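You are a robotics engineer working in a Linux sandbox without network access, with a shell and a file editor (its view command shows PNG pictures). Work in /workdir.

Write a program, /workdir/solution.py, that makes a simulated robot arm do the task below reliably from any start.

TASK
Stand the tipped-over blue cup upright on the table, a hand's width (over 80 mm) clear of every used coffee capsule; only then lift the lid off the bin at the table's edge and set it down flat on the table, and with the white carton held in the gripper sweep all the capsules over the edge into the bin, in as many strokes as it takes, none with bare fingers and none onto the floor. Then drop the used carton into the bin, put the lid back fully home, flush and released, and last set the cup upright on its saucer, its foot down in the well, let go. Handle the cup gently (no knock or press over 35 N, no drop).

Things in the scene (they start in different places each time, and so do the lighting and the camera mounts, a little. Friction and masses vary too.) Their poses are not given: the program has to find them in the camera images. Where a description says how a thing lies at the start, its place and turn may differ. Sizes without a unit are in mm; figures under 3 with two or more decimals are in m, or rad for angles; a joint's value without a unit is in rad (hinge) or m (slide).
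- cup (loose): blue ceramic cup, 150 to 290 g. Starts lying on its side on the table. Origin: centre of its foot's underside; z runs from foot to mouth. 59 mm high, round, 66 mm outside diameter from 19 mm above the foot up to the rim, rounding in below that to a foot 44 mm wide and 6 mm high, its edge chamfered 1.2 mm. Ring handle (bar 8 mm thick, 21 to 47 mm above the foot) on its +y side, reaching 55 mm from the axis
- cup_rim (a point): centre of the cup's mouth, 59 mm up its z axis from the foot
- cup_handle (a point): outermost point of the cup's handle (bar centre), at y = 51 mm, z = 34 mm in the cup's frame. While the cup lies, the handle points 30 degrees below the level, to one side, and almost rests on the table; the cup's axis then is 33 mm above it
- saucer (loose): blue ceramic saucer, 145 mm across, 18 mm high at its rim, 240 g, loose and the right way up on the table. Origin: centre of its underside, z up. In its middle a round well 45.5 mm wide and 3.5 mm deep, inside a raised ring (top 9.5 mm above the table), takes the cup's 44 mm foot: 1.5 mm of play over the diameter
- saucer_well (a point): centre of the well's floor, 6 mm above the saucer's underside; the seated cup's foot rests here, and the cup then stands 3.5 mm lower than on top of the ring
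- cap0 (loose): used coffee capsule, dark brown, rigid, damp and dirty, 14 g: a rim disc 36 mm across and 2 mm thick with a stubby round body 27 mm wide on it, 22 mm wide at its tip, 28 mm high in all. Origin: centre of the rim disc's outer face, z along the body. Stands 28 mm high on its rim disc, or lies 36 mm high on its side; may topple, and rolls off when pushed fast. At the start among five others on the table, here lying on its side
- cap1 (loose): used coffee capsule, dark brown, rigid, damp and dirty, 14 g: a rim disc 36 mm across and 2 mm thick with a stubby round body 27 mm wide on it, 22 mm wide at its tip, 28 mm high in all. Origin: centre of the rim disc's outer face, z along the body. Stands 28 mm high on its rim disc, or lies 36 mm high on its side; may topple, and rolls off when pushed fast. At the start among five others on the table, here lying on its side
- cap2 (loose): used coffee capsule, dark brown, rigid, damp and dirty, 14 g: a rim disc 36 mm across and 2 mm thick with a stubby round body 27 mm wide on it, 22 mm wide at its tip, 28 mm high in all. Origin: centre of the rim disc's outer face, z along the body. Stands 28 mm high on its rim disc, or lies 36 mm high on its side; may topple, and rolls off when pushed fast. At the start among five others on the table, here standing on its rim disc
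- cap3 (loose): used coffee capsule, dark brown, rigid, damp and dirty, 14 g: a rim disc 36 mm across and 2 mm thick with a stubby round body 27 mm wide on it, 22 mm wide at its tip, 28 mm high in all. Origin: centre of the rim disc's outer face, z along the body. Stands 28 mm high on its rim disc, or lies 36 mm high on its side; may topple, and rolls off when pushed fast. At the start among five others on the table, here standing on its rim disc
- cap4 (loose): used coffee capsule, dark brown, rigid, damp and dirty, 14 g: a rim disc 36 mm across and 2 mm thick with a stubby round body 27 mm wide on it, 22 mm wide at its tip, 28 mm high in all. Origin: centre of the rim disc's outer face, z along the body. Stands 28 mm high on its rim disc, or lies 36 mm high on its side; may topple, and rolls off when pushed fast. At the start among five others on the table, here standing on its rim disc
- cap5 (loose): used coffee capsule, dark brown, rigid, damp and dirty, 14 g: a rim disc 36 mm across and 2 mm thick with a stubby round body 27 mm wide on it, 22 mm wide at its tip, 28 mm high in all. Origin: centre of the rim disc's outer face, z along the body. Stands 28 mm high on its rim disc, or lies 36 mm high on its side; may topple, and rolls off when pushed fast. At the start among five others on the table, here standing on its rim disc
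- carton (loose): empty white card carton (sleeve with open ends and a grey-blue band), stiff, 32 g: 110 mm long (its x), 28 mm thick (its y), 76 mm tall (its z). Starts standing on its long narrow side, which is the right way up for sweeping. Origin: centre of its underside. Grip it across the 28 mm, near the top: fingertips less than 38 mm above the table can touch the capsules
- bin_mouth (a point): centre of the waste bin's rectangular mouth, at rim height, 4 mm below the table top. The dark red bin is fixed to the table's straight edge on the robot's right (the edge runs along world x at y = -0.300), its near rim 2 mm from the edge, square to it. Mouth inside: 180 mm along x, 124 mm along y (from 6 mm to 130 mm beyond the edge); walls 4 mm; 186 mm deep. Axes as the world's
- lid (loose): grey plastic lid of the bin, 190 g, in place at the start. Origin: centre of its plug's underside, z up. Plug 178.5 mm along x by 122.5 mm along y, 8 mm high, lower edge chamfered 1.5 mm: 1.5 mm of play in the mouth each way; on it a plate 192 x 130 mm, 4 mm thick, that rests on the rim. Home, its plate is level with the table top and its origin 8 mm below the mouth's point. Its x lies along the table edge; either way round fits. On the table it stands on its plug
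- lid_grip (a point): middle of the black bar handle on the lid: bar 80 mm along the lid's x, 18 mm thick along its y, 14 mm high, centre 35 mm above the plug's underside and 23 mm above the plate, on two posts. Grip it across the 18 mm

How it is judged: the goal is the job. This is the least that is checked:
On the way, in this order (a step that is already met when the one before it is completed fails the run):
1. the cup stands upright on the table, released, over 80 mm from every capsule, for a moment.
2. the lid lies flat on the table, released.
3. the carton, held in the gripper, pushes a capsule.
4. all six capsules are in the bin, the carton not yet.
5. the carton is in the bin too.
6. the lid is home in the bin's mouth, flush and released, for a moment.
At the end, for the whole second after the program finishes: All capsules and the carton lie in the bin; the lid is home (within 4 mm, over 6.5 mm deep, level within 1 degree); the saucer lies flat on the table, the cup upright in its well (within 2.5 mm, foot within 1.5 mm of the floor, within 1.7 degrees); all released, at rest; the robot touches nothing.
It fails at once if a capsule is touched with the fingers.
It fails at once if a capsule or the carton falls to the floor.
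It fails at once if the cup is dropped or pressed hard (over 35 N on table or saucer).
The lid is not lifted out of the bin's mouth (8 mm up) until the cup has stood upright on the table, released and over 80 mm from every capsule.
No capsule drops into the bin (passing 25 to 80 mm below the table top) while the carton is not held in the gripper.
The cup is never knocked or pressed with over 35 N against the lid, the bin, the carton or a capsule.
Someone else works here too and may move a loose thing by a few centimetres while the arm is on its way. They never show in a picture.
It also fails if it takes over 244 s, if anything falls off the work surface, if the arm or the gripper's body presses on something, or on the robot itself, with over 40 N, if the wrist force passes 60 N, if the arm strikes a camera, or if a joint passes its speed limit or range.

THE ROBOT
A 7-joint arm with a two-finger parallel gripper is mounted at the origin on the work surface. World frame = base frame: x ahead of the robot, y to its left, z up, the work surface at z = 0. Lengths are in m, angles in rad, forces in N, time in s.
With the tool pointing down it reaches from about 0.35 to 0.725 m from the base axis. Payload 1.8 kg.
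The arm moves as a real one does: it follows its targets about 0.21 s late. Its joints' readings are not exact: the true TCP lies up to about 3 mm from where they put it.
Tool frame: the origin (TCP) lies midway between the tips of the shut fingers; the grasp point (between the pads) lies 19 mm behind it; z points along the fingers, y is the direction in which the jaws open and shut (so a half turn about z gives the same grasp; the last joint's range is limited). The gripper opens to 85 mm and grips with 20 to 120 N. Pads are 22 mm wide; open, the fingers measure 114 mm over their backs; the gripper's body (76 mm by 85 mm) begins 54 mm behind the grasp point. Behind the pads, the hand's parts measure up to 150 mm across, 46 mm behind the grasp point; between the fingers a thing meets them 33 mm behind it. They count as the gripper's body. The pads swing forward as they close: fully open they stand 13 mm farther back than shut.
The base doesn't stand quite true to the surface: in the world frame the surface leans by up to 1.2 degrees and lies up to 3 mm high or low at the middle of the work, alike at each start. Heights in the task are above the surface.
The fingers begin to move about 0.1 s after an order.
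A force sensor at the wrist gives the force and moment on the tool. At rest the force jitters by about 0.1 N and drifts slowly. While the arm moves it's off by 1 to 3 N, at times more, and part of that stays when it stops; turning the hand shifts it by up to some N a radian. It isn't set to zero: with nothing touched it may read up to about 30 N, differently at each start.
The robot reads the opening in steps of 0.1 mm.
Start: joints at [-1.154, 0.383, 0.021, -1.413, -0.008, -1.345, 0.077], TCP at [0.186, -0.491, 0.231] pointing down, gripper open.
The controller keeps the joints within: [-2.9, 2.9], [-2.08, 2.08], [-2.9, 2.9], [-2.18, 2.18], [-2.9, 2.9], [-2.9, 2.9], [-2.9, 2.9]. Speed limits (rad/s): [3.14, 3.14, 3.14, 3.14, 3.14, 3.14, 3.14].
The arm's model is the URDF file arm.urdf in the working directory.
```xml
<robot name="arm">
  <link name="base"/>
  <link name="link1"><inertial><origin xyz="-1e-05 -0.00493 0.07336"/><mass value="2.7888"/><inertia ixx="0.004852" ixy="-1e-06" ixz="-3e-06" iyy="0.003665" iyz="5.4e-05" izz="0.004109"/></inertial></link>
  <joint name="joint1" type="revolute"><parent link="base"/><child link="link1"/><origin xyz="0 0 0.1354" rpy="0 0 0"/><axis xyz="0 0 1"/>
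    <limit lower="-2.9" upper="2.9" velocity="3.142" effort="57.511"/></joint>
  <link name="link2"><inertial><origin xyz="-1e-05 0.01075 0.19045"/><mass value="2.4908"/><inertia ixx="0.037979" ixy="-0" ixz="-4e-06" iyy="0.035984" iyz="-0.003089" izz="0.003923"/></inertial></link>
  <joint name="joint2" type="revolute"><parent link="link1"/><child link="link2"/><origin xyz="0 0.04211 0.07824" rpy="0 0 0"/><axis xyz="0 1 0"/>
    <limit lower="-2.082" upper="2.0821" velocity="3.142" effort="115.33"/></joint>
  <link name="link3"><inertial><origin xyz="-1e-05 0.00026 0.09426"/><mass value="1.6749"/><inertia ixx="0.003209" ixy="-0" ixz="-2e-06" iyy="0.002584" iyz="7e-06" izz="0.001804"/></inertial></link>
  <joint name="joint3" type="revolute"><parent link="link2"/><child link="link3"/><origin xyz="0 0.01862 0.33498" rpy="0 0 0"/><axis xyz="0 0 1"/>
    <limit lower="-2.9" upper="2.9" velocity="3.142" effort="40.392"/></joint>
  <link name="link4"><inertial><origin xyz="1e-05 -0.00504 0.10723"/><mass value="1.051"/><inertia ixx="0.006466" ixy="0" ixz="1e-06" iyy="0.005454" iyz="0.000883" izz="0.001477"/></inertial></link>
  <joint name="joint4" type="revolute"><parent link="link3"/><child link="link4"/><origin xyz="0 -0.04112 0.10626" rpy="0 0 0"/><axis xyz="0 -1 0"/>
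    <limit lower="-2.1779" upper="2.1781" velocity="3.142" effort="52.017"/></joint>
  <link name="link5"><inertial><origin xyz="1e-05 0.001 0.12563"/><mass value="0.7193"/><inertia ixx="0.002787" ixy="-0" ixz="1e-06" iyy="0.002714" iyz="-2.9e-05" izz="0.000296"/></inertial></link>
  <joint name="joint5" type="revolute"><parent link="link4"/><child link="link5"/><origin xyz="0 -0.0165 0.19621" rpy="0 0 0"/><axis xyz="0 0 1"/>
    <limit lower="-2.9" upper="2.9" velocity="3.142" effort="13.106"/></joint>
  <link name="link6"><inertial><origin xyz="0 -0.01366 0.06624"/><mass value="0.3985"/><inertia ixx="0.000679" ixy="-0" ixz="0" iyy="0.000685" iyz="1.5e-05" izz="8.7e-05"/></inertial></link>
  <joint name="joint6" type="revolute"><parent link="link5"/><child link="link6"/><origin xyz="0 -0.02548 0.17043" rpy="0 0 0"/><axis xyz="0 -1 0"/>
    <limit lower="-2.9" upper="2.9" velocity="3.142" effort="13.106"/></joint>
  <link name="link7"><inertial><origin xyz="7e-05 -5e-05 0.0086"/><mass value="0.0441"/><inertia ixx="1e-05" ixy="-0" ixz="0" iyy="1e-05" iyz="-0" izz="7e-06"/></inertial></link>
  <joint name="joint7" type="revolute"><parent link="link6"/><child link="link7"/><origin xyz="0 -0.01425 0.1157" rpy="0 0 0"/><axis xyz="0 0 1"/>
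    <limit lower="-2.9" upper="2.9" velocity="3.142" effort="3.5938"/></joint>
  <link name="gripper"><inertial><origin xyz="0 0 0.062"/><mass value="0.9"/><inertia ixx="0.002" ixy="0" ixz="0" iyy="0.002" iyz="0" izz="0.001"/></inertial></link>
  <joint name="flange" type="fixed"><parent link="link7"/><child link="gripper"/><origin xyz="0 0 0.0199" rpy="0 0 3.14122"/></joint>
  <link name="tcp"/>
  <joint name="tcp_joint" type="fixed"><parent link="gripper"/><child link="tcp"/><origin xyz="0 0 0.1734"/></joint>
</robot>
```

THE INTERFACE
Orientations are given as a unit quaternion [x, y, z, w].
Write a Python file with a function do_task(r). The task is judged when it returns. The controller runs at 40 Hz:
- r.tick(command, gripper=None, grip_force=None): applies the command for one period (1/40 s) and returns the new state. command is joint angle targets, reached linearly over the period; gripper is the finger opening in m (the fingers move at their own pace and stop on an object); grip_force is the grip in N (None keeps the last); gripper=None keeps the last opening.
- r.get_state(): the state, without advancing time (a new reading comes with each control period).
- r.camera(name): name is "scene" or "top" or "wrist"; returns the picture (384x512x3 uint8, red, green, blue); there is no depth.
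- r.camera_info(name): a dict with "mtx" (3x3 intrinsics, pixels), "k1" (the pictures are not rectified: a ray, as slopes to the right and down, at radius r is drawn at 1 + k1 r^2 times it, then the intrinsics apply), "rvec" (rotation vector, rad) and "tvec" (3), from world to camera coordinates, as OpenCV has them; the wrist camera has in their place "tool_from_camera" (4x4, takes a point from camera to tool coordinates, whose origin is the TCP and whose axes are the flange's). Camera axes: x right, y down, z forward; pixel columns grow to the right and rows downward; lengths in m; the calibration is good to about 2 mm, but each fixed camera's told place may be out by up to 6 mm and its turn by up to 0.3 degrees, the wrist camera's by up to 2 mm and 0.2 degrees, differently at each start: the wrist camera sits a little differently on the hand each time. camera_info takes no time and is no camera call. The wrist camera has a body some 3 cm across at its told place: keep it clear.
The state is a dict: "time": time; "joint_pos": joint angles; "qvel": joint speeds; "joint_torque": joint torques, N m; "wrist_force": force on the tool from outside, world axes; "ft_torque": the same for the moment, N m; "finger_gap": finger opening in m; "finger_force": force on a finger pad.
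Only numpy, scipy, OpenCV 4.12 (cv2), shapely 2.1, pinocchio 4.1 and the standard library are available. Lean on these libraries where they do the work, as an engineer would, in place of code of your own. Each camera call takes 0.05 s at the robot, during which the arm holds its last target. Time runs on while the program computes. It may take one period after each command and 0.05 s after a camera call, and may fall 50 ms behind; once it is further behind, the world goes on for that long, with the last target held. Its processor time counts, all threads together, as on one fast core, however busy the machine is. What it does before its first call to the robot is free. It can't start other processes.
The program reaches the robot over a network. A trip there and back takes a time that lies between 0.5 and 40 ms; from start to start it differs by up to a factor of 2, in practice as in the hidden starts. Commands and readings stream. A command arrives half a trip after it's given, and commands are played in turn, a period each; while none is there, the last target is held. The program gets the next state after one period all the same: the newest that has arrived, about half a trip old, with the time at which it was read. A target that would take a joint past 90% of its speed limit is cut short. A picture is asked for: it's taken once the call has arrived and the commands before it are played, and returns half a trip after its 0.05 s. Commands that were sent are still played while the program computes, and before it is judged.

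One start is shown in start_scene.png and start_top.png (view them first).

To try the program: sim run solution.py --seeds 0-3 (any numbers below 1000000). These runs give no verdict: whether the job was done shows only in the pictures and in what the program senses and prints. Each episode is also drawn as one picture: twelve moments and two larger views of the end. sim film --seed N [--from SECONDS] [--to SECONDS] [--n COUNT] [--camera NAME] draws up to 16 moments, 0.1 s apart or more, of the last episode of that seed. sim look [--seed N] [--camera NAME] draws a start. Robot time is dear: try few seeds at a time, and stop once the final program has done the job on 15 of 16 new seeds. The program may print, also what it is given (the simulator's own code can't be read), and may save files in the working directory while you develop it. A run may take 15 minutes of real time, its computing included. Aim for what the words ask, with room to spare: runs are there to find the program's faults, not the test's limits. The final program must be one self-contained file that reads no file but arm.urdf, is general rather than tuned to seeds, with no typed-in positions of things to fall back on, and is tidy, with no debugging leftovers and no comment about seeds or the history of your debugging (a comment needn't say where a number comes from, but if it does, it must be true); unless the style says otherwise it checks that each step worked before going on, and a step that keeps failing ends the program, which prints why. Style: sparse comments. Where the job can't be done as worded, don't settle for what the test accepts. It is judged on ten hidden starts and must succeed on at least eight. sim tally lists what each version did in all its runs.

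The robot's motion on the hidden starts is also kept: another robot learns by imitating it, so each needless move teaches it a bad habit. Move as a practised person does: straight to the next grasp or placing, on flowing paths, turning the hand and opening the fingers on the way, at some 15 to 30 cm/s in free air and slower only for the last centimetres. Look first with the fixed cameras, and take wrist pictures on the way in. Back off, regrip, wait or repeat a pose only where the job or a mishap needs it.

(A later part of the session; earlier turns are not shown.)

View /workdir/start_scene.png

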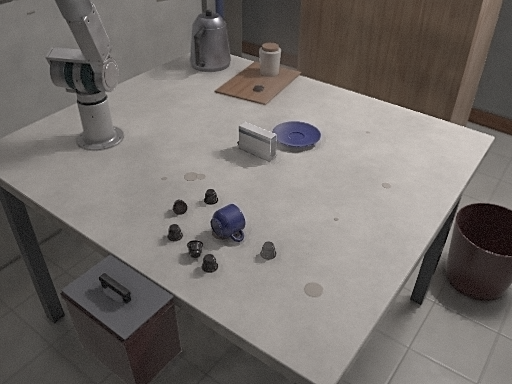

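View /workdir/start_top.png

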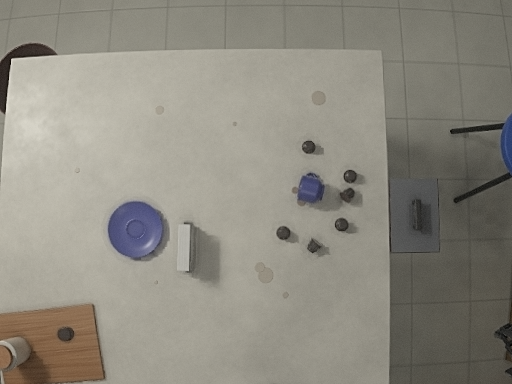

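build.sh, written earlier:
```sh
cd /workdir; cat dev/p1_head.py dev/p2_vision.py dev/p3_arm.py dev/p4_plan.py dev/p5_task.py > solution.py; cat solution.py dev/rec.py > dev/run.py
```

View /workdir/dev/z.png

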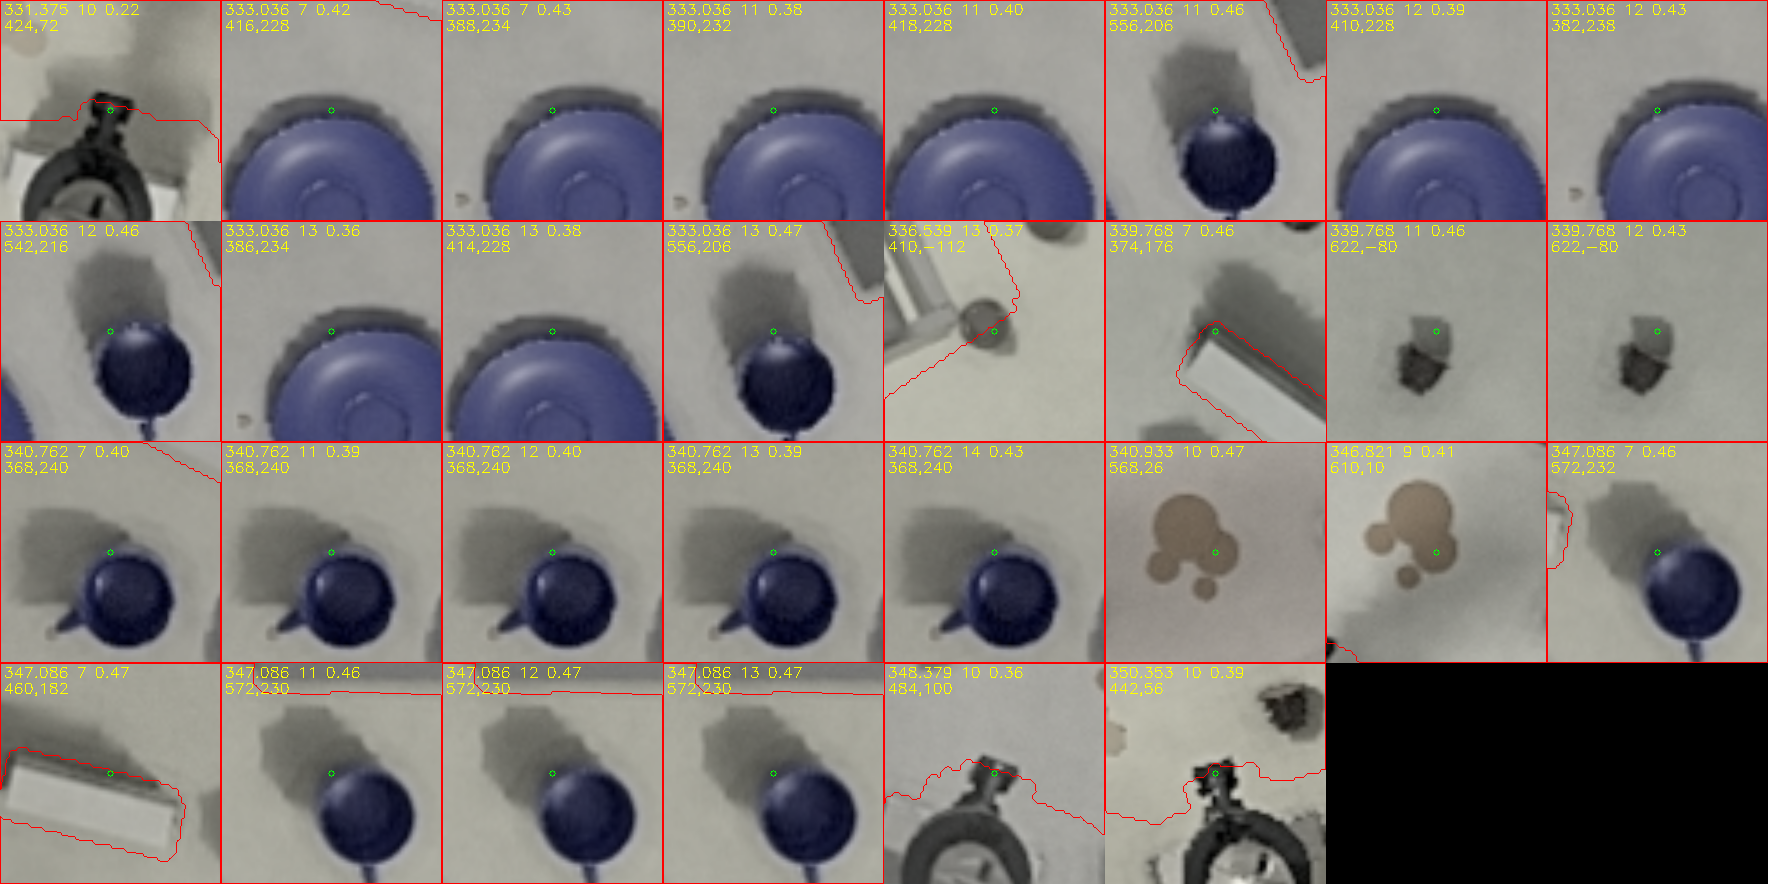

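```bash
cd /workdir; python3 - <<'E'
import sys;sys.path.insert(0,"dev");from ed import *
sub("dev/p3_arm.py",("box((-0.04, 0.115), (-0.043, 0.043)","box((-0.04, 0.095), (-0.043, 0.043)"),('7 if name == "wrist" else 1)','7 if name == "wrist" else 5)'))
sub("dev/p5_task.py",('''        top.cover(apply(self.cup, CUP_BODY), 20)  # with its shadow
''','''        top.cover(apply(self.cup, CUP_BODY), 20)  # these two with their shadows
        top.cover(apply(self.saucer, SAUCER_RIM), 9)
'''))
E
sh dev/build.sh; sim run dev/run.py --seeds 307,310 | cut -c1-150 | grep -v "t track_lid\|choose_lid\|locate_\|finish_grip T"; sim tally | tail -1; python3 dev/ends.py 307 310
```

View /workdir/dev/z.png

```text
seed 307: ran (71.82 s, 0.15 s of it while the program computed)
  peaks (forces smoothed over 0.04 s; joint_speed as a share of its limit): {'wrist_N': 11.28, 'joint_speed': 0.54}
  printed:
    data/run_348.379.pkl
       0.0 v1 s find_carton [460.6 150.   -0.1] 20.0 (192ms) m=0.8
       0.0 v1 s find_lid_on_bin [ 553.8 -368.   -12. ] 0.0 (36ms) m=0.98
       0.0 v1 s find_capsules 475,-67/11 593,-93L/12 651,-77L/12 453,1/13 675,55/13 539,-107/14 (32ms) 
       4.0 v3 w plan_standing [325. 250.   0.] 43.8 (162ms) 
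       8.4 v3 w touch_down -0.75 (165ms) dF=[-0.4 -0.   3.8]
      11.9 v4 w track_lid [ 548.5 -371.6  -15.7] -0.0 (40ms) m=0.53
      12.2 v5 w track_lid [ 548.4 -370.3  -14.1] -0.1 (24ms) m=0.95
      12.8 v6 w measure_in_hand [-11.4  -0.8  25. ] 0.0 (32ms) m=0.94
      12.8 v7 t track_carton [455.8 146.    0. ] 23.1 (36ms) m=0.93
      12.8 v7 t find_capsules 471,-72/12 645,-78L/13 587,-96L/13 533,-112/14 671,52/14 447,0/15 (32ms) 
      17.2 v7 t touch_down 0.90 (204ms) dF=[-0.1  0.4  1.2]
      19.1 v8 w track_carton [459.1 150.5  -0.8] 20.1 (40ms) m=0.82
      19.5 v9 w track_carton [459.  150.5   0.1] 20.0 (44ms) m=0.83
      20.1 v10 t find_capsules 469,-70/13 587,-96/14 645,-78L/14 671,52/14 447,0/14 533,-110/15 (40ms) 
      20.4 v10 t plan_stroke h=15 [455.7  35.6] [ 552.5 -325.5] [4, 0, 5] (38ms) 
      25.9 v11 t find_capsules 587,-96L/13 645,-78L/13 671,52/14 (32ms) 
      25.9 v11 t plan_stroke h=-10 [562.6 -59.3] [ 518.5 -309.4] [0] (28ms) 
      32.3 v12 t find_capsules 645,-78L/13 671,52/14 (28ms) 
      32.3 v12 t plan_stroke h=-25 [711.3  68.3] [ 524.7 -332. ] [1, 0] (20ms) 
      42.2 v13 t find_capsules 487,-238L/11 507,-204/14 467,-258L/62 479,-210L/66 (32ms) 
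      42.2 v13 t plan_stroke h=40 [ 457.6 -203.4] [ 576.9 -345.5] [0, 1] (16ms) 
      47.0 v14 t find_capsules 607,-280L/25 (32ms) 
      47.0 v14 t plan_stroke h=-50 [ 631.1 -259.4] [ 554.8 -323.5] [0] (8ms) 
      51.0 v15 t find_capsules [] (24ms) 
      55.4 v17 w track_lid [661.  218.8  -4.6] 0.4 (84ms) m=0.94
      55.7 v18 w track_lid [660.8 217.9  -2.8] 0.3 (24ms) m=0.92
      59.3 v19 w measure_in_hand [-12.3   2.1  20.7] -0.0 (20ms) m=0.84
      61.3 v19 w touch_down -0.24 (98ms) dF=[-1.5  2.3  8.2]
      66.1 v23 w measure_in_hand [-0.4  1.8 24.7] -55.5 (16ms) m=0.82
      69.3 v25 w touch_down -0.02 (74ms) dF=[-0.6 -0.1  4.1]
seed 310: ran (70.1 s, 0.14 s of it while the program computed)
  peaks (forces smoothed over 0.04 s; joint_speed as a share of its limit): {'wrist_N': 12.1, 'joint_speed': 0.42}
  printed:
    data/run_344.857.pkl
       0.0 v1 s find_carton [433.4 150.8  -0.1] 3.6 (124ms) m=0.98
       0.0 v1 s find_lid_on_bin [ 523.4 -368.   -12. ] 0.0 (20ms) m=0.67
       0.0 v1 s find_capsules 564,-118/2 620,-96/3 500,-56/3 718,36/4 708,-100L/4 502,2L/6 (20ms) 
       4.0 v3 w plan_standing [610. 355.   0.] -42.0 (82ms) 
       8.6 v3 w touch_down -1.86 (124ms) dF=[-0.4  0.1  2. ]
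      12.3 v4 w track_lid [ 513.5 -370.7  -15.8] -0.0 (28ms) m=0.92
      12.7 v5 w track_lid [ 513.8 -367.7  -14.5] -0.3 (24ms) m=0.95
      13.2 v6 w measure_in_hand [-10.7  -1.3  25.5] -0.0 (24ms) m=0.93
      13.2 v7 t track_carton [424.5 151.2  -0.1] 3.2 (36ms) m=1.0
      13.2 v7 t find_capsules 554,-118/3 492,-56/4 612,-94/4 708,36/5 700,-98L/5 492,4L/5 (36ms) 
      18.0 v7 t touch_down 0.79 (213ms) dF=[0.3 0.9 4.4]
      19.9 v8 w track_carton [424.7 150.5  -5.1] 3.4 (40ms) m=0.77
      20.2 v9 w track_carton [426.4 151.1  -2.4] 3.4 (44ms) m=0.85
      20.8 v10 t find_capsules 554,-118/3 492,-56/4 612,-94/4 700,-98L/5 492,4L/5 710,36/6 (40ms) 
      21.2 v10 t plan_stroke h=5 [502.2  37. ] [ 533.1 -316.7] [1, 4, 0] (50ms) 
      28.6 v11 t find_capsules 612,-94/5 700,-98L/5 710,36/6 (28ms) 
      28.6 v11 t plan_stroke h=-25 [625.7 -65. ] [ 507.6 -318.3] [0] (32ms) 
      33.9 v12 t find_capsules 700,-98L/5 710,36/6 (32ms) 
      33.9 v12 t plan_stroke h=-40 [720.4 -73.2] [ 512.2 -321.3] [0] (32ms) 
      41.5 v13 t find_capsules 710,36/6 (32ms) 
      41.5 v13 t plan_stroke h=-30 [721.   66.7] [ 499.8 -316.5] [0] (12ms) 
      49.1 v14 t find_capsules [] (28ms) 
      53.2 v16 w track_lid [621.2 203.1  -5.2] -0.0 (24ms) m=0.91
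      53.5 v17 w track_lid [620.8 200.7  -3.6] -0.0 (24ms) m=0.94
      57.4 v18 w measure_in_hand [-12.2  -0.8  20.6] -0.1 (32ms) m=0.77
      59.3 v18 w touch_down -0.20 (107ms) dF=[-1.1  2.4  8.7]
      64.5 v22 w measure_in_hand [-1.  -0.9 25. ] 72.5 (20ms) m=0.72
      67.6 v24 w touch_down -0.02 (65ms) dF=[-0.5  0.5  5.4]
seed 307 drawn, picture: /workdir/pics/film_79_307.png
seed 310 drawn, picture: /workdir/pics/film_79_310.png
2 run
The program as it stands hasn't run.
```

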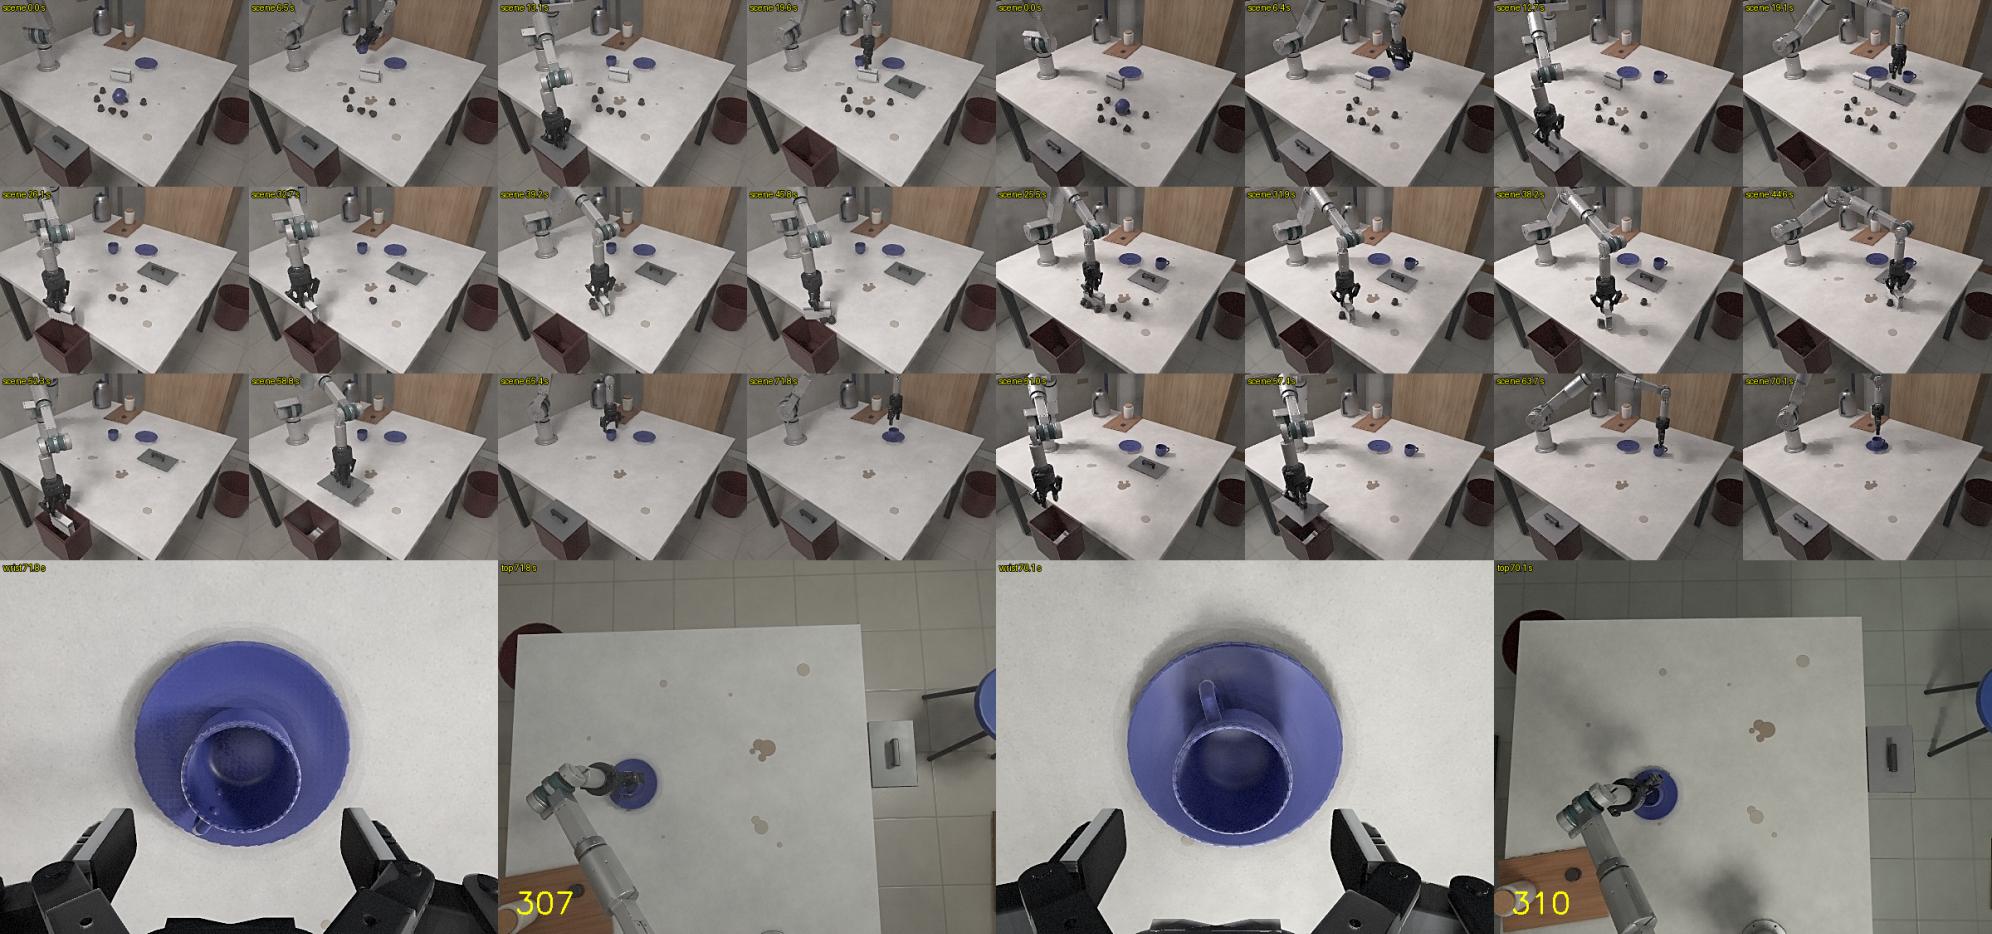

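```bash
cd /workdir; cat > dev/hid.py <<'E'
src=open("dev/offline.py").read().split("for k in")[0];exec(src)
res=[]
for k in range(30):
  d=pickle.load(open(f"data/start{k}.pkl","rb"));j=Job(Fake(d));a=j.arm;c=j.capsules;o=[]
  while c:
    s=plan_stroke(c,j.home[0,3],[]);f=np.array([np.sin(s.heading),-np.cos(s.heading)]);n=np.array([-f[1],f[0]])
    e=hand_down(*s.end-f*.014,.106,s.heading);e[1,3]=min(e[1,3],EDGE_Y-.035-.03*abs(f[0]));e[1,3]+=.015
    q=a.kinematics.inverse(e,np.array([-.6,.6,0,-1.4,0,-1.1,0]),80)
    d["state"]=a.state=dict(d["state"],joint_pos=q,finger_gap=.028);top=a.look("top");top.cover(apply(held_carton(top.tool),CARTON_BODY),2)
    P=[s.start+u*(s.end-s.start)+side*n*.073+f*.01 for u in np.linspace(.25,1,30) for side in(-1,1)];P=[p for p in P if p[1]>-.3]
    hid=[top.from_above(top.clear,shift(*p,.012),7,.002).mean()<.35 for p in P]
    o.append(f"{np.degrees(s.heading):.0f}{'L' if any(c[i].lying for i in s.moved) else ''}:{np.mean(hid)*100:.0f}");res.append(np.mean(hid))
    c=[x for i,x in enumerate(c) if i not in s.moved]
  print(k,round(j.home[0,3]*1e3),*o)
print(np.mean(res))
E
python3 dev/hid.py
```

```text
0 504 0:0 -40L:0 15L:0
1 520 5L:0 -35L:0 -30L:0
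2 552 -30L:0 -5L:0 15:0
3 481 -5:0 5L:0 -25L:0
4 533 15:0 -40:0 -25L:0 -30L:0
5 489 -5:0 10L:0 -25L:0
6 548 0:0 15L:0 -20L:0
7 518 -40L:0 -5L:0 10:0
8 481 5L:0 -20:0 -35L:0 -25:0
9 547 -30:0 -25:0 -5L:0 10L:0
10 518 -30:0 10:0 -10L:0 15L:0
11 484 10:0 -15L:0 -35L:0
12 495 -50L:0 -5:0 5:0
13 499 -5L:0 -20L:0 -35:0
14 553 -20L:0 15:0 10:0 -5L:0
15 530 15L:0 -20L:0
16 483 0L:0 -30:0 -55L:0 -40L:0
17 546 -30:0 20:0 -5L:0 20L:0
18 488 -45L:0 0:0 -15L:0
19 522 -30:0 5L:0 5L:0
20 544 -15L:0 10L:0 30:0 35:0
21 558 30:0 -20L:0 0L:0 10:0
22 556 -15L:0 20L:0 20:0
23 484 -20L:0 5:0 -45L:0 -35:0
24 532 -20:0 -30:0 15L:0 15L:0
25 518 -10L:0 25:0 -30L:0
26 511 -35L:0 -5:0 15L:0
27 467 -20L:0 10L:0 -30:0
28 520 10L:0 -20L:0 -5:0 10L:0
29 551 10L:0 -10:0 -20L:0
0.0
```

```bash
cd /workdir; awk 'length>120' solution.py; md5sum solution.py; sim run solution.py --seeds 400-403 | grep -v drawn; sim tally | tail -1; python3 dev/ends.py 400 401 402 403
```

View /workdir/dev/z.png

```text
076eb3d782bc2d54c40bb4afe132bb0e  solution.py
seed 400: ran (66.4 s, 0.12 s of it while the program computed)
  peaks (forces smoothed over 0.04 s; joint_speed as a share of its limit): {'wrist_N': 12.85, 'joint_speed': 0.49}
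seed 401: ran (67.18 s, 0.38 s of it while the program computed)
  peaks (forces smoothed over 0.04 s; joint_speed as a share of its limit): {'wrist_N': 12.3, 'joint_speed': 0.51}; upsets: ['carton was moved 19 mm at 3.0 s']
seed 402: ran (59.64 s, 0.16 s of it while the program computed)
  peaks (forces smoothed over 0.04 s; joint_speed as a share of its limit): {'wrist_N': 12.43, 'joint_speed': 0.46}; upsets: ['carton was moved 20 mm at 2.5 s']
seed 403: ran (63.4 s, 0.17 s of it while the program computed)
  peaks (forces smoothed over 0.04 s; joint_speed as a share of its limit): {'wrist_N': 12.3, 'joint_speed': 0.45}; upsets: ['carton was moved 28 mm at 2.5 s']
4 run
version 14, solution.py as it stands: 4 runs, on seeds 400-403; peak wrist force 13 N, highest fall 190 mm
```

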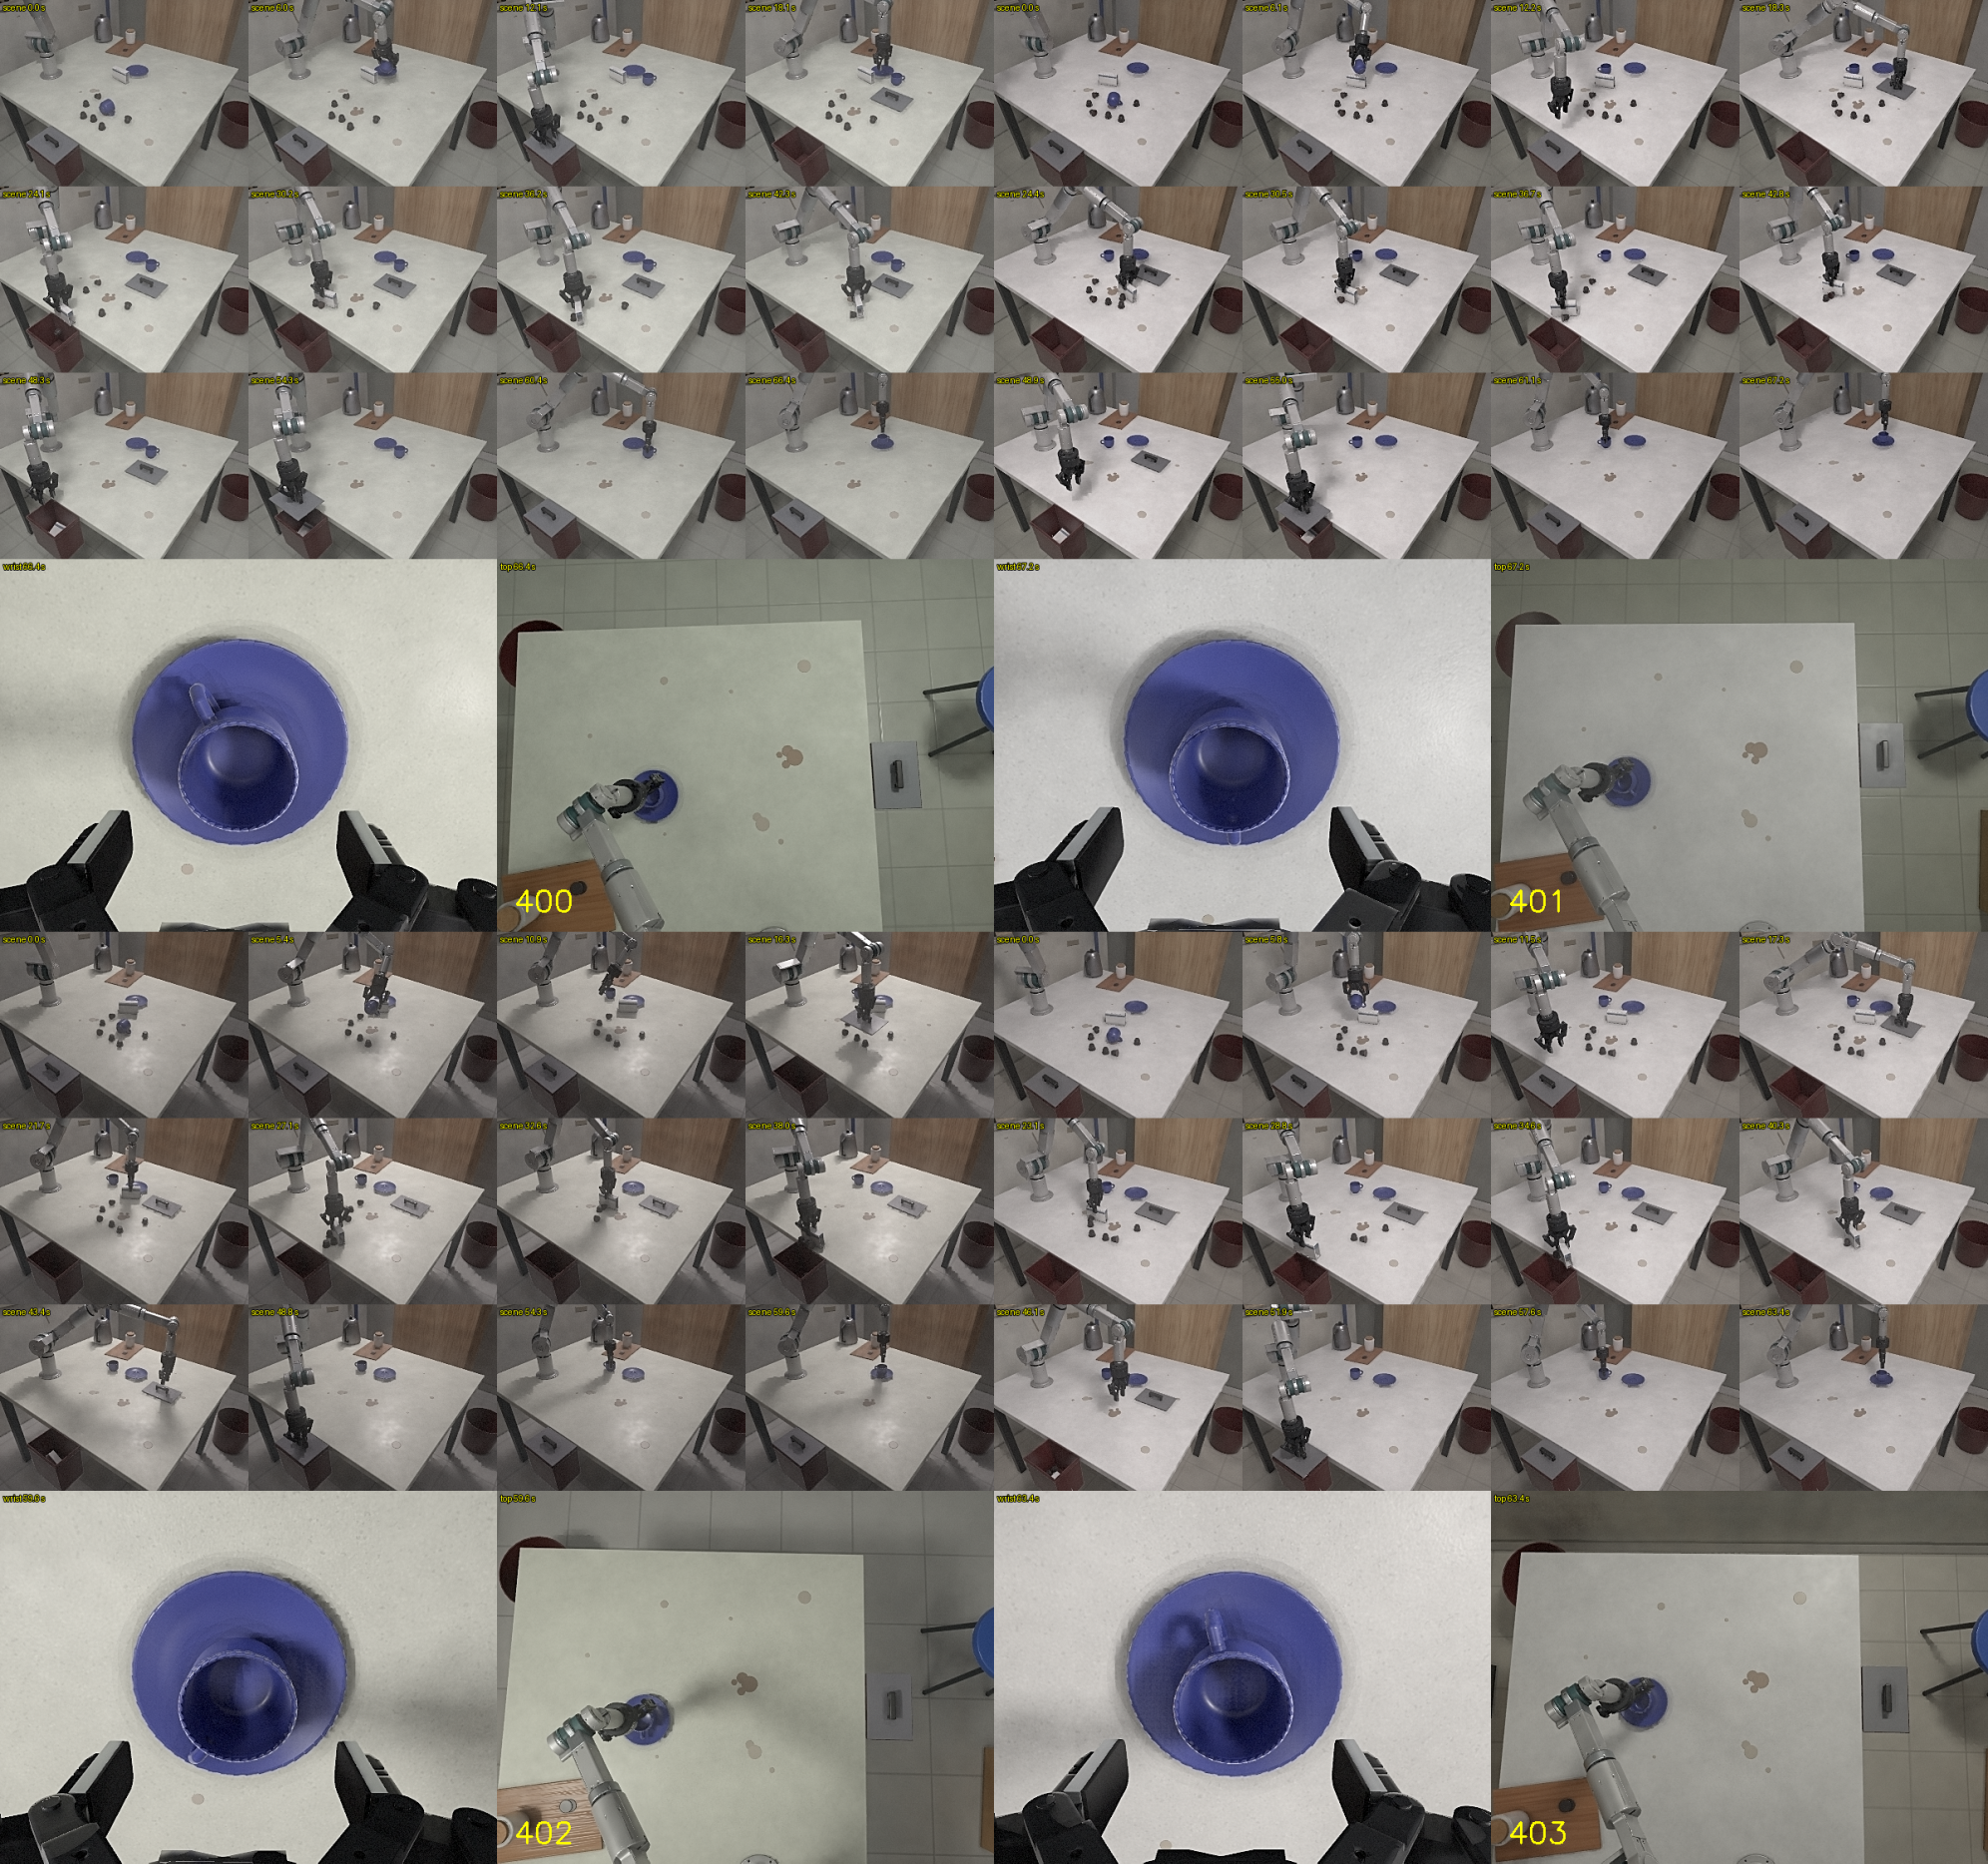

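```bash
cd /workdir; sim run solution.py --seeds 404-407 | grep -v drawn; sim tally | tail -1; python3 dev/ends.py 404 405 406 407
```

View /workdir/dev/z.png

```text
seed 404: ran (57.79 s, 0.34 s of it while the program computed)
  peaks (forces smoothed over 0.04 s; joint_speed as a share of its limit): {'wrist_N': 5.42, 'joint_speed': 0.43}; upsets: ['carton was moved 27 mm at 6.1 s']
  printed:
    Stopped: no safe stroke reaches the remaining capsules.
seed 405: ran (67.92 s, 0.31 s of it while the program computed)
  peaks (forces smoothed over 0.04 s; joint_speed as a share of its limit): {'wrist_N': 11.55, 'joint_speed': 0.48}
seed 406: ran (57.93 s, 0.19 s of it while the program computed)
  peaks (forces smoothed over 0.04 s; joint_speed as a share of its limit): {'wrist_N': 10.82, 'joint_speed': 0.45}
seed 407: ran (59.17 s, 0.17 s of it while the program computed)
  peaks (forces smoothed over 0.04 s; joint_speed as a share of its limit): {'wrist_N': 12.85, 'joint_speed': 0.47}
4 run
version 14, solution.py as it stands: 8 runs, on seeds 400-407; peak wrist force 13 N, highest fall 190 mm
```

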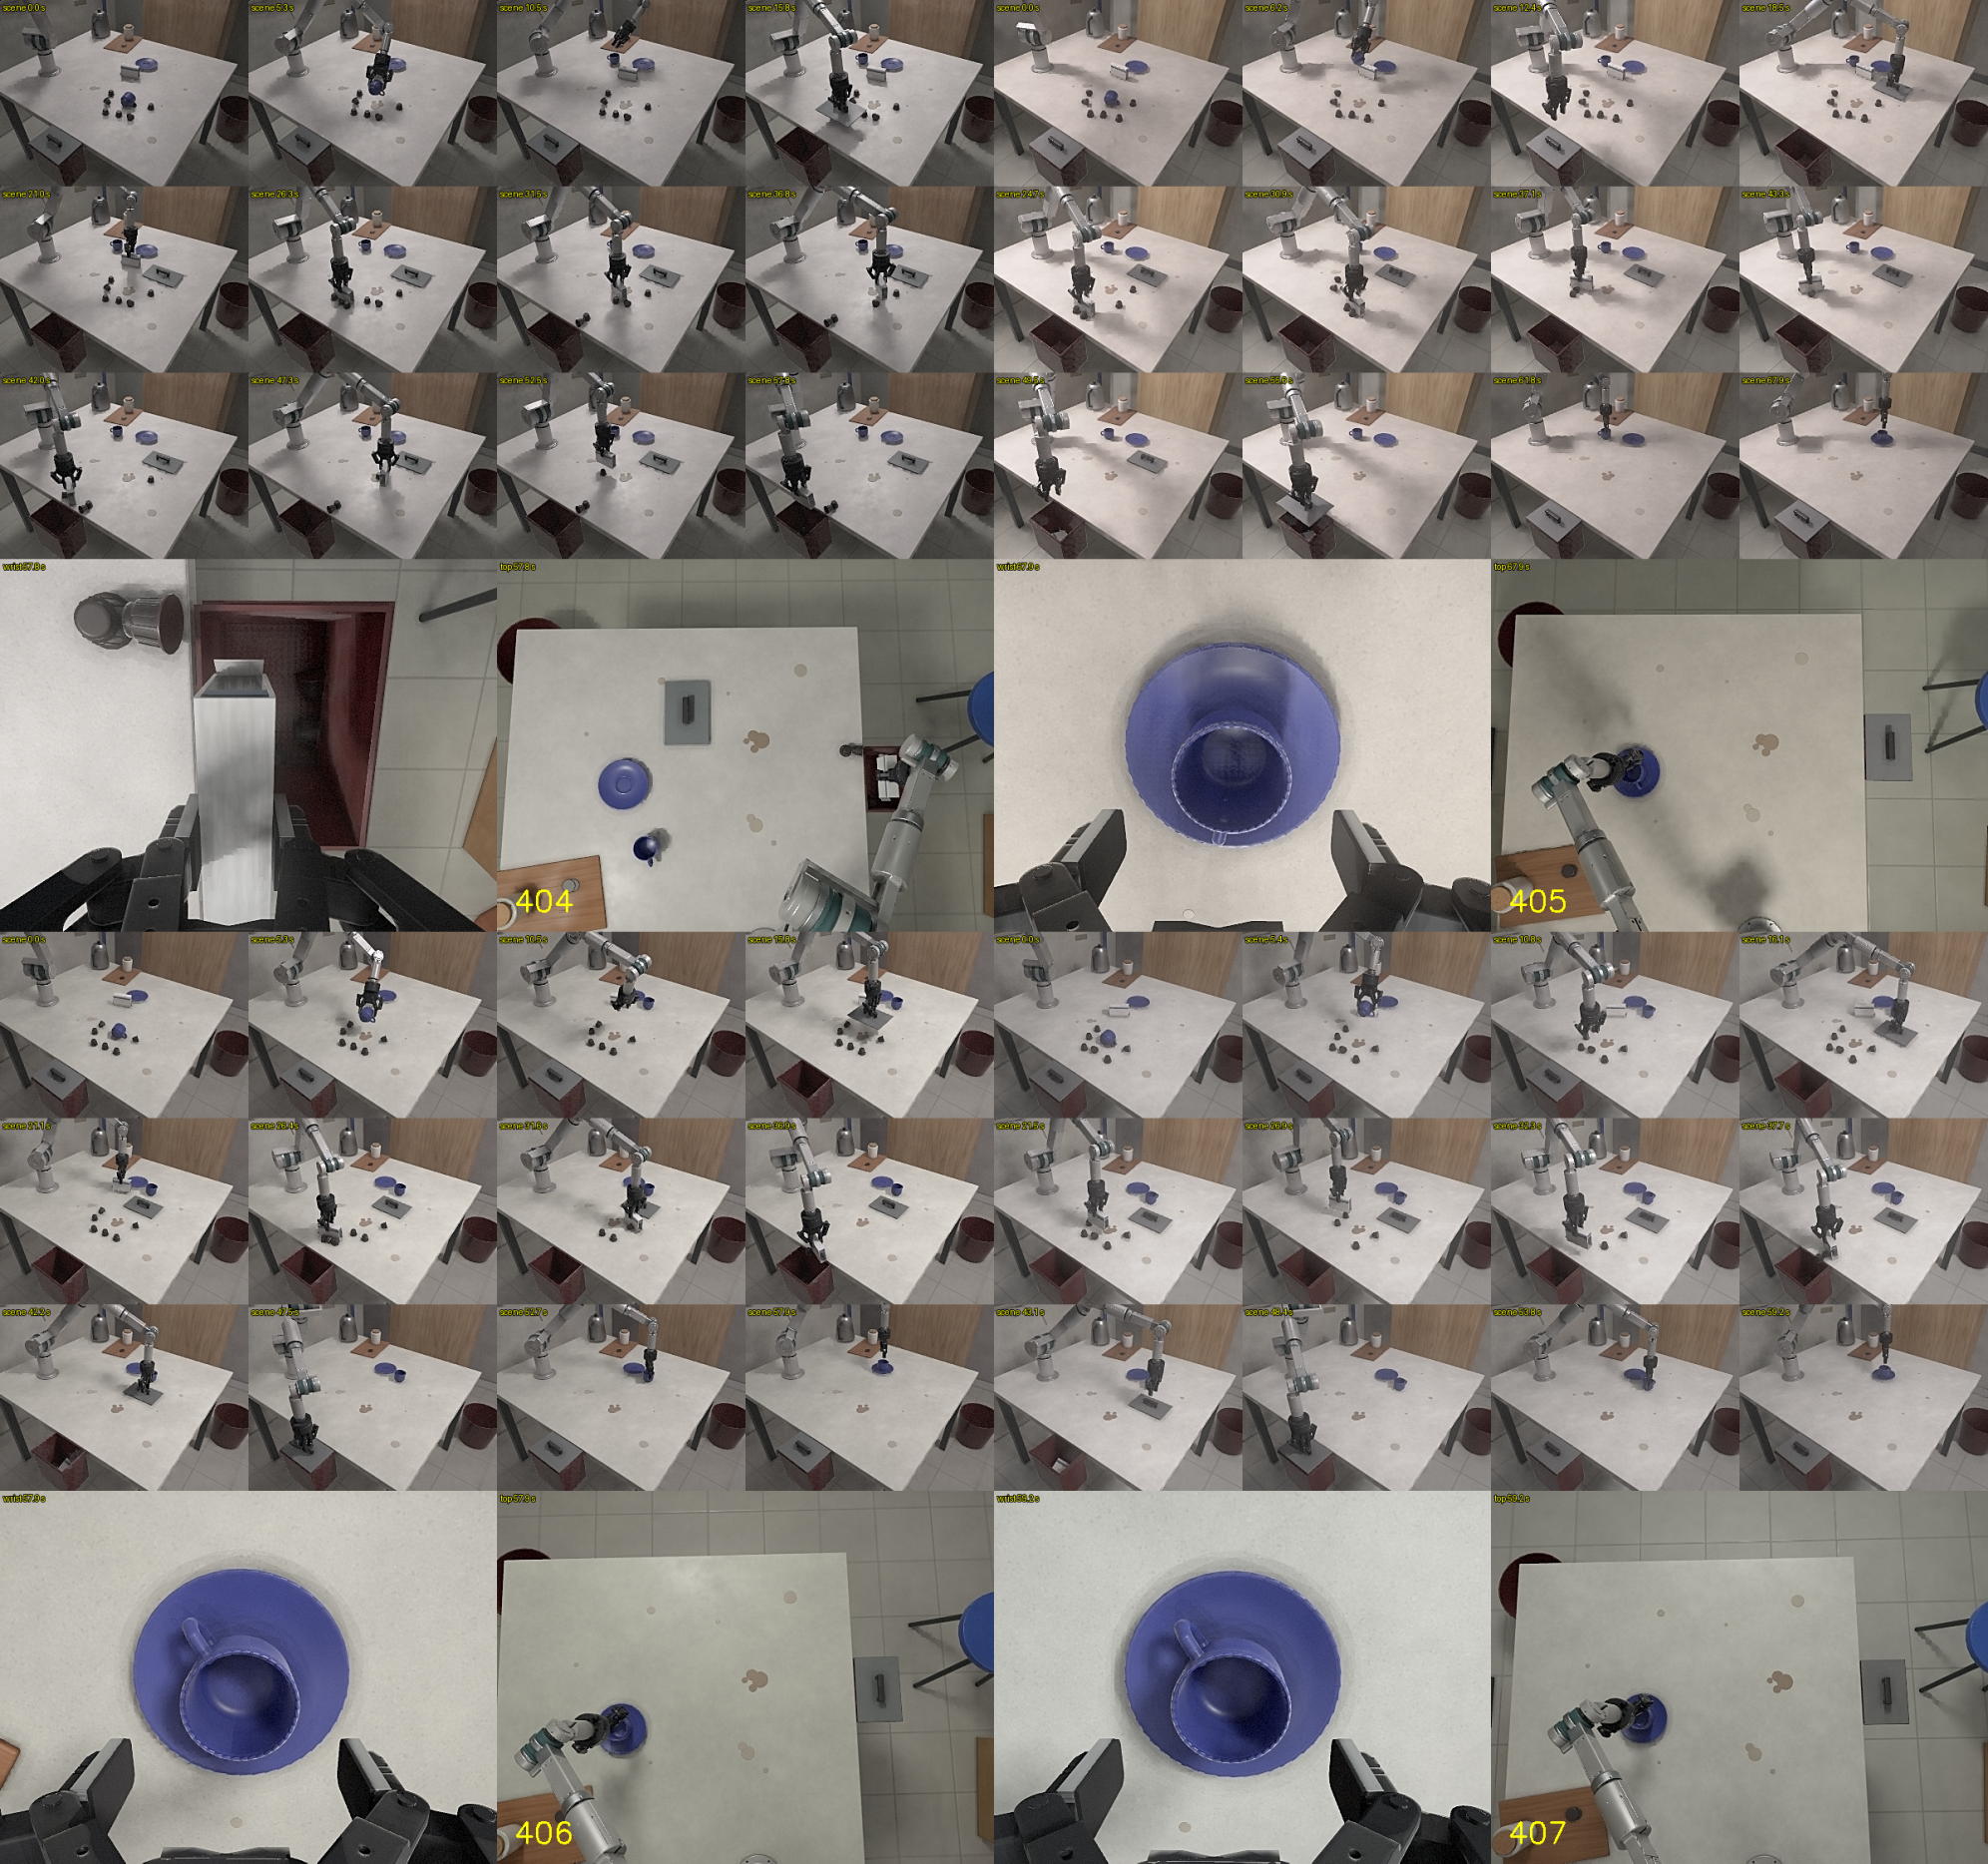

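```bash
cd /workdir; sim film --seed 404 --from 23.2 --to 29.6 --n 16 --camera wrist; sim film --seed 307 --from 35.0 --to 41.5 --n 16 --camera wrist; ls -t pics | head -3
```

```text
picture: /workdir/pics/part_7_404.png
picture: /workdir/pics/part_8_307.png
part_8_307.png
part_7_404.png
film_87_407.png
```

View /workdir/pics/part_7_404.png

View /workdir/pics/part_8_307.png

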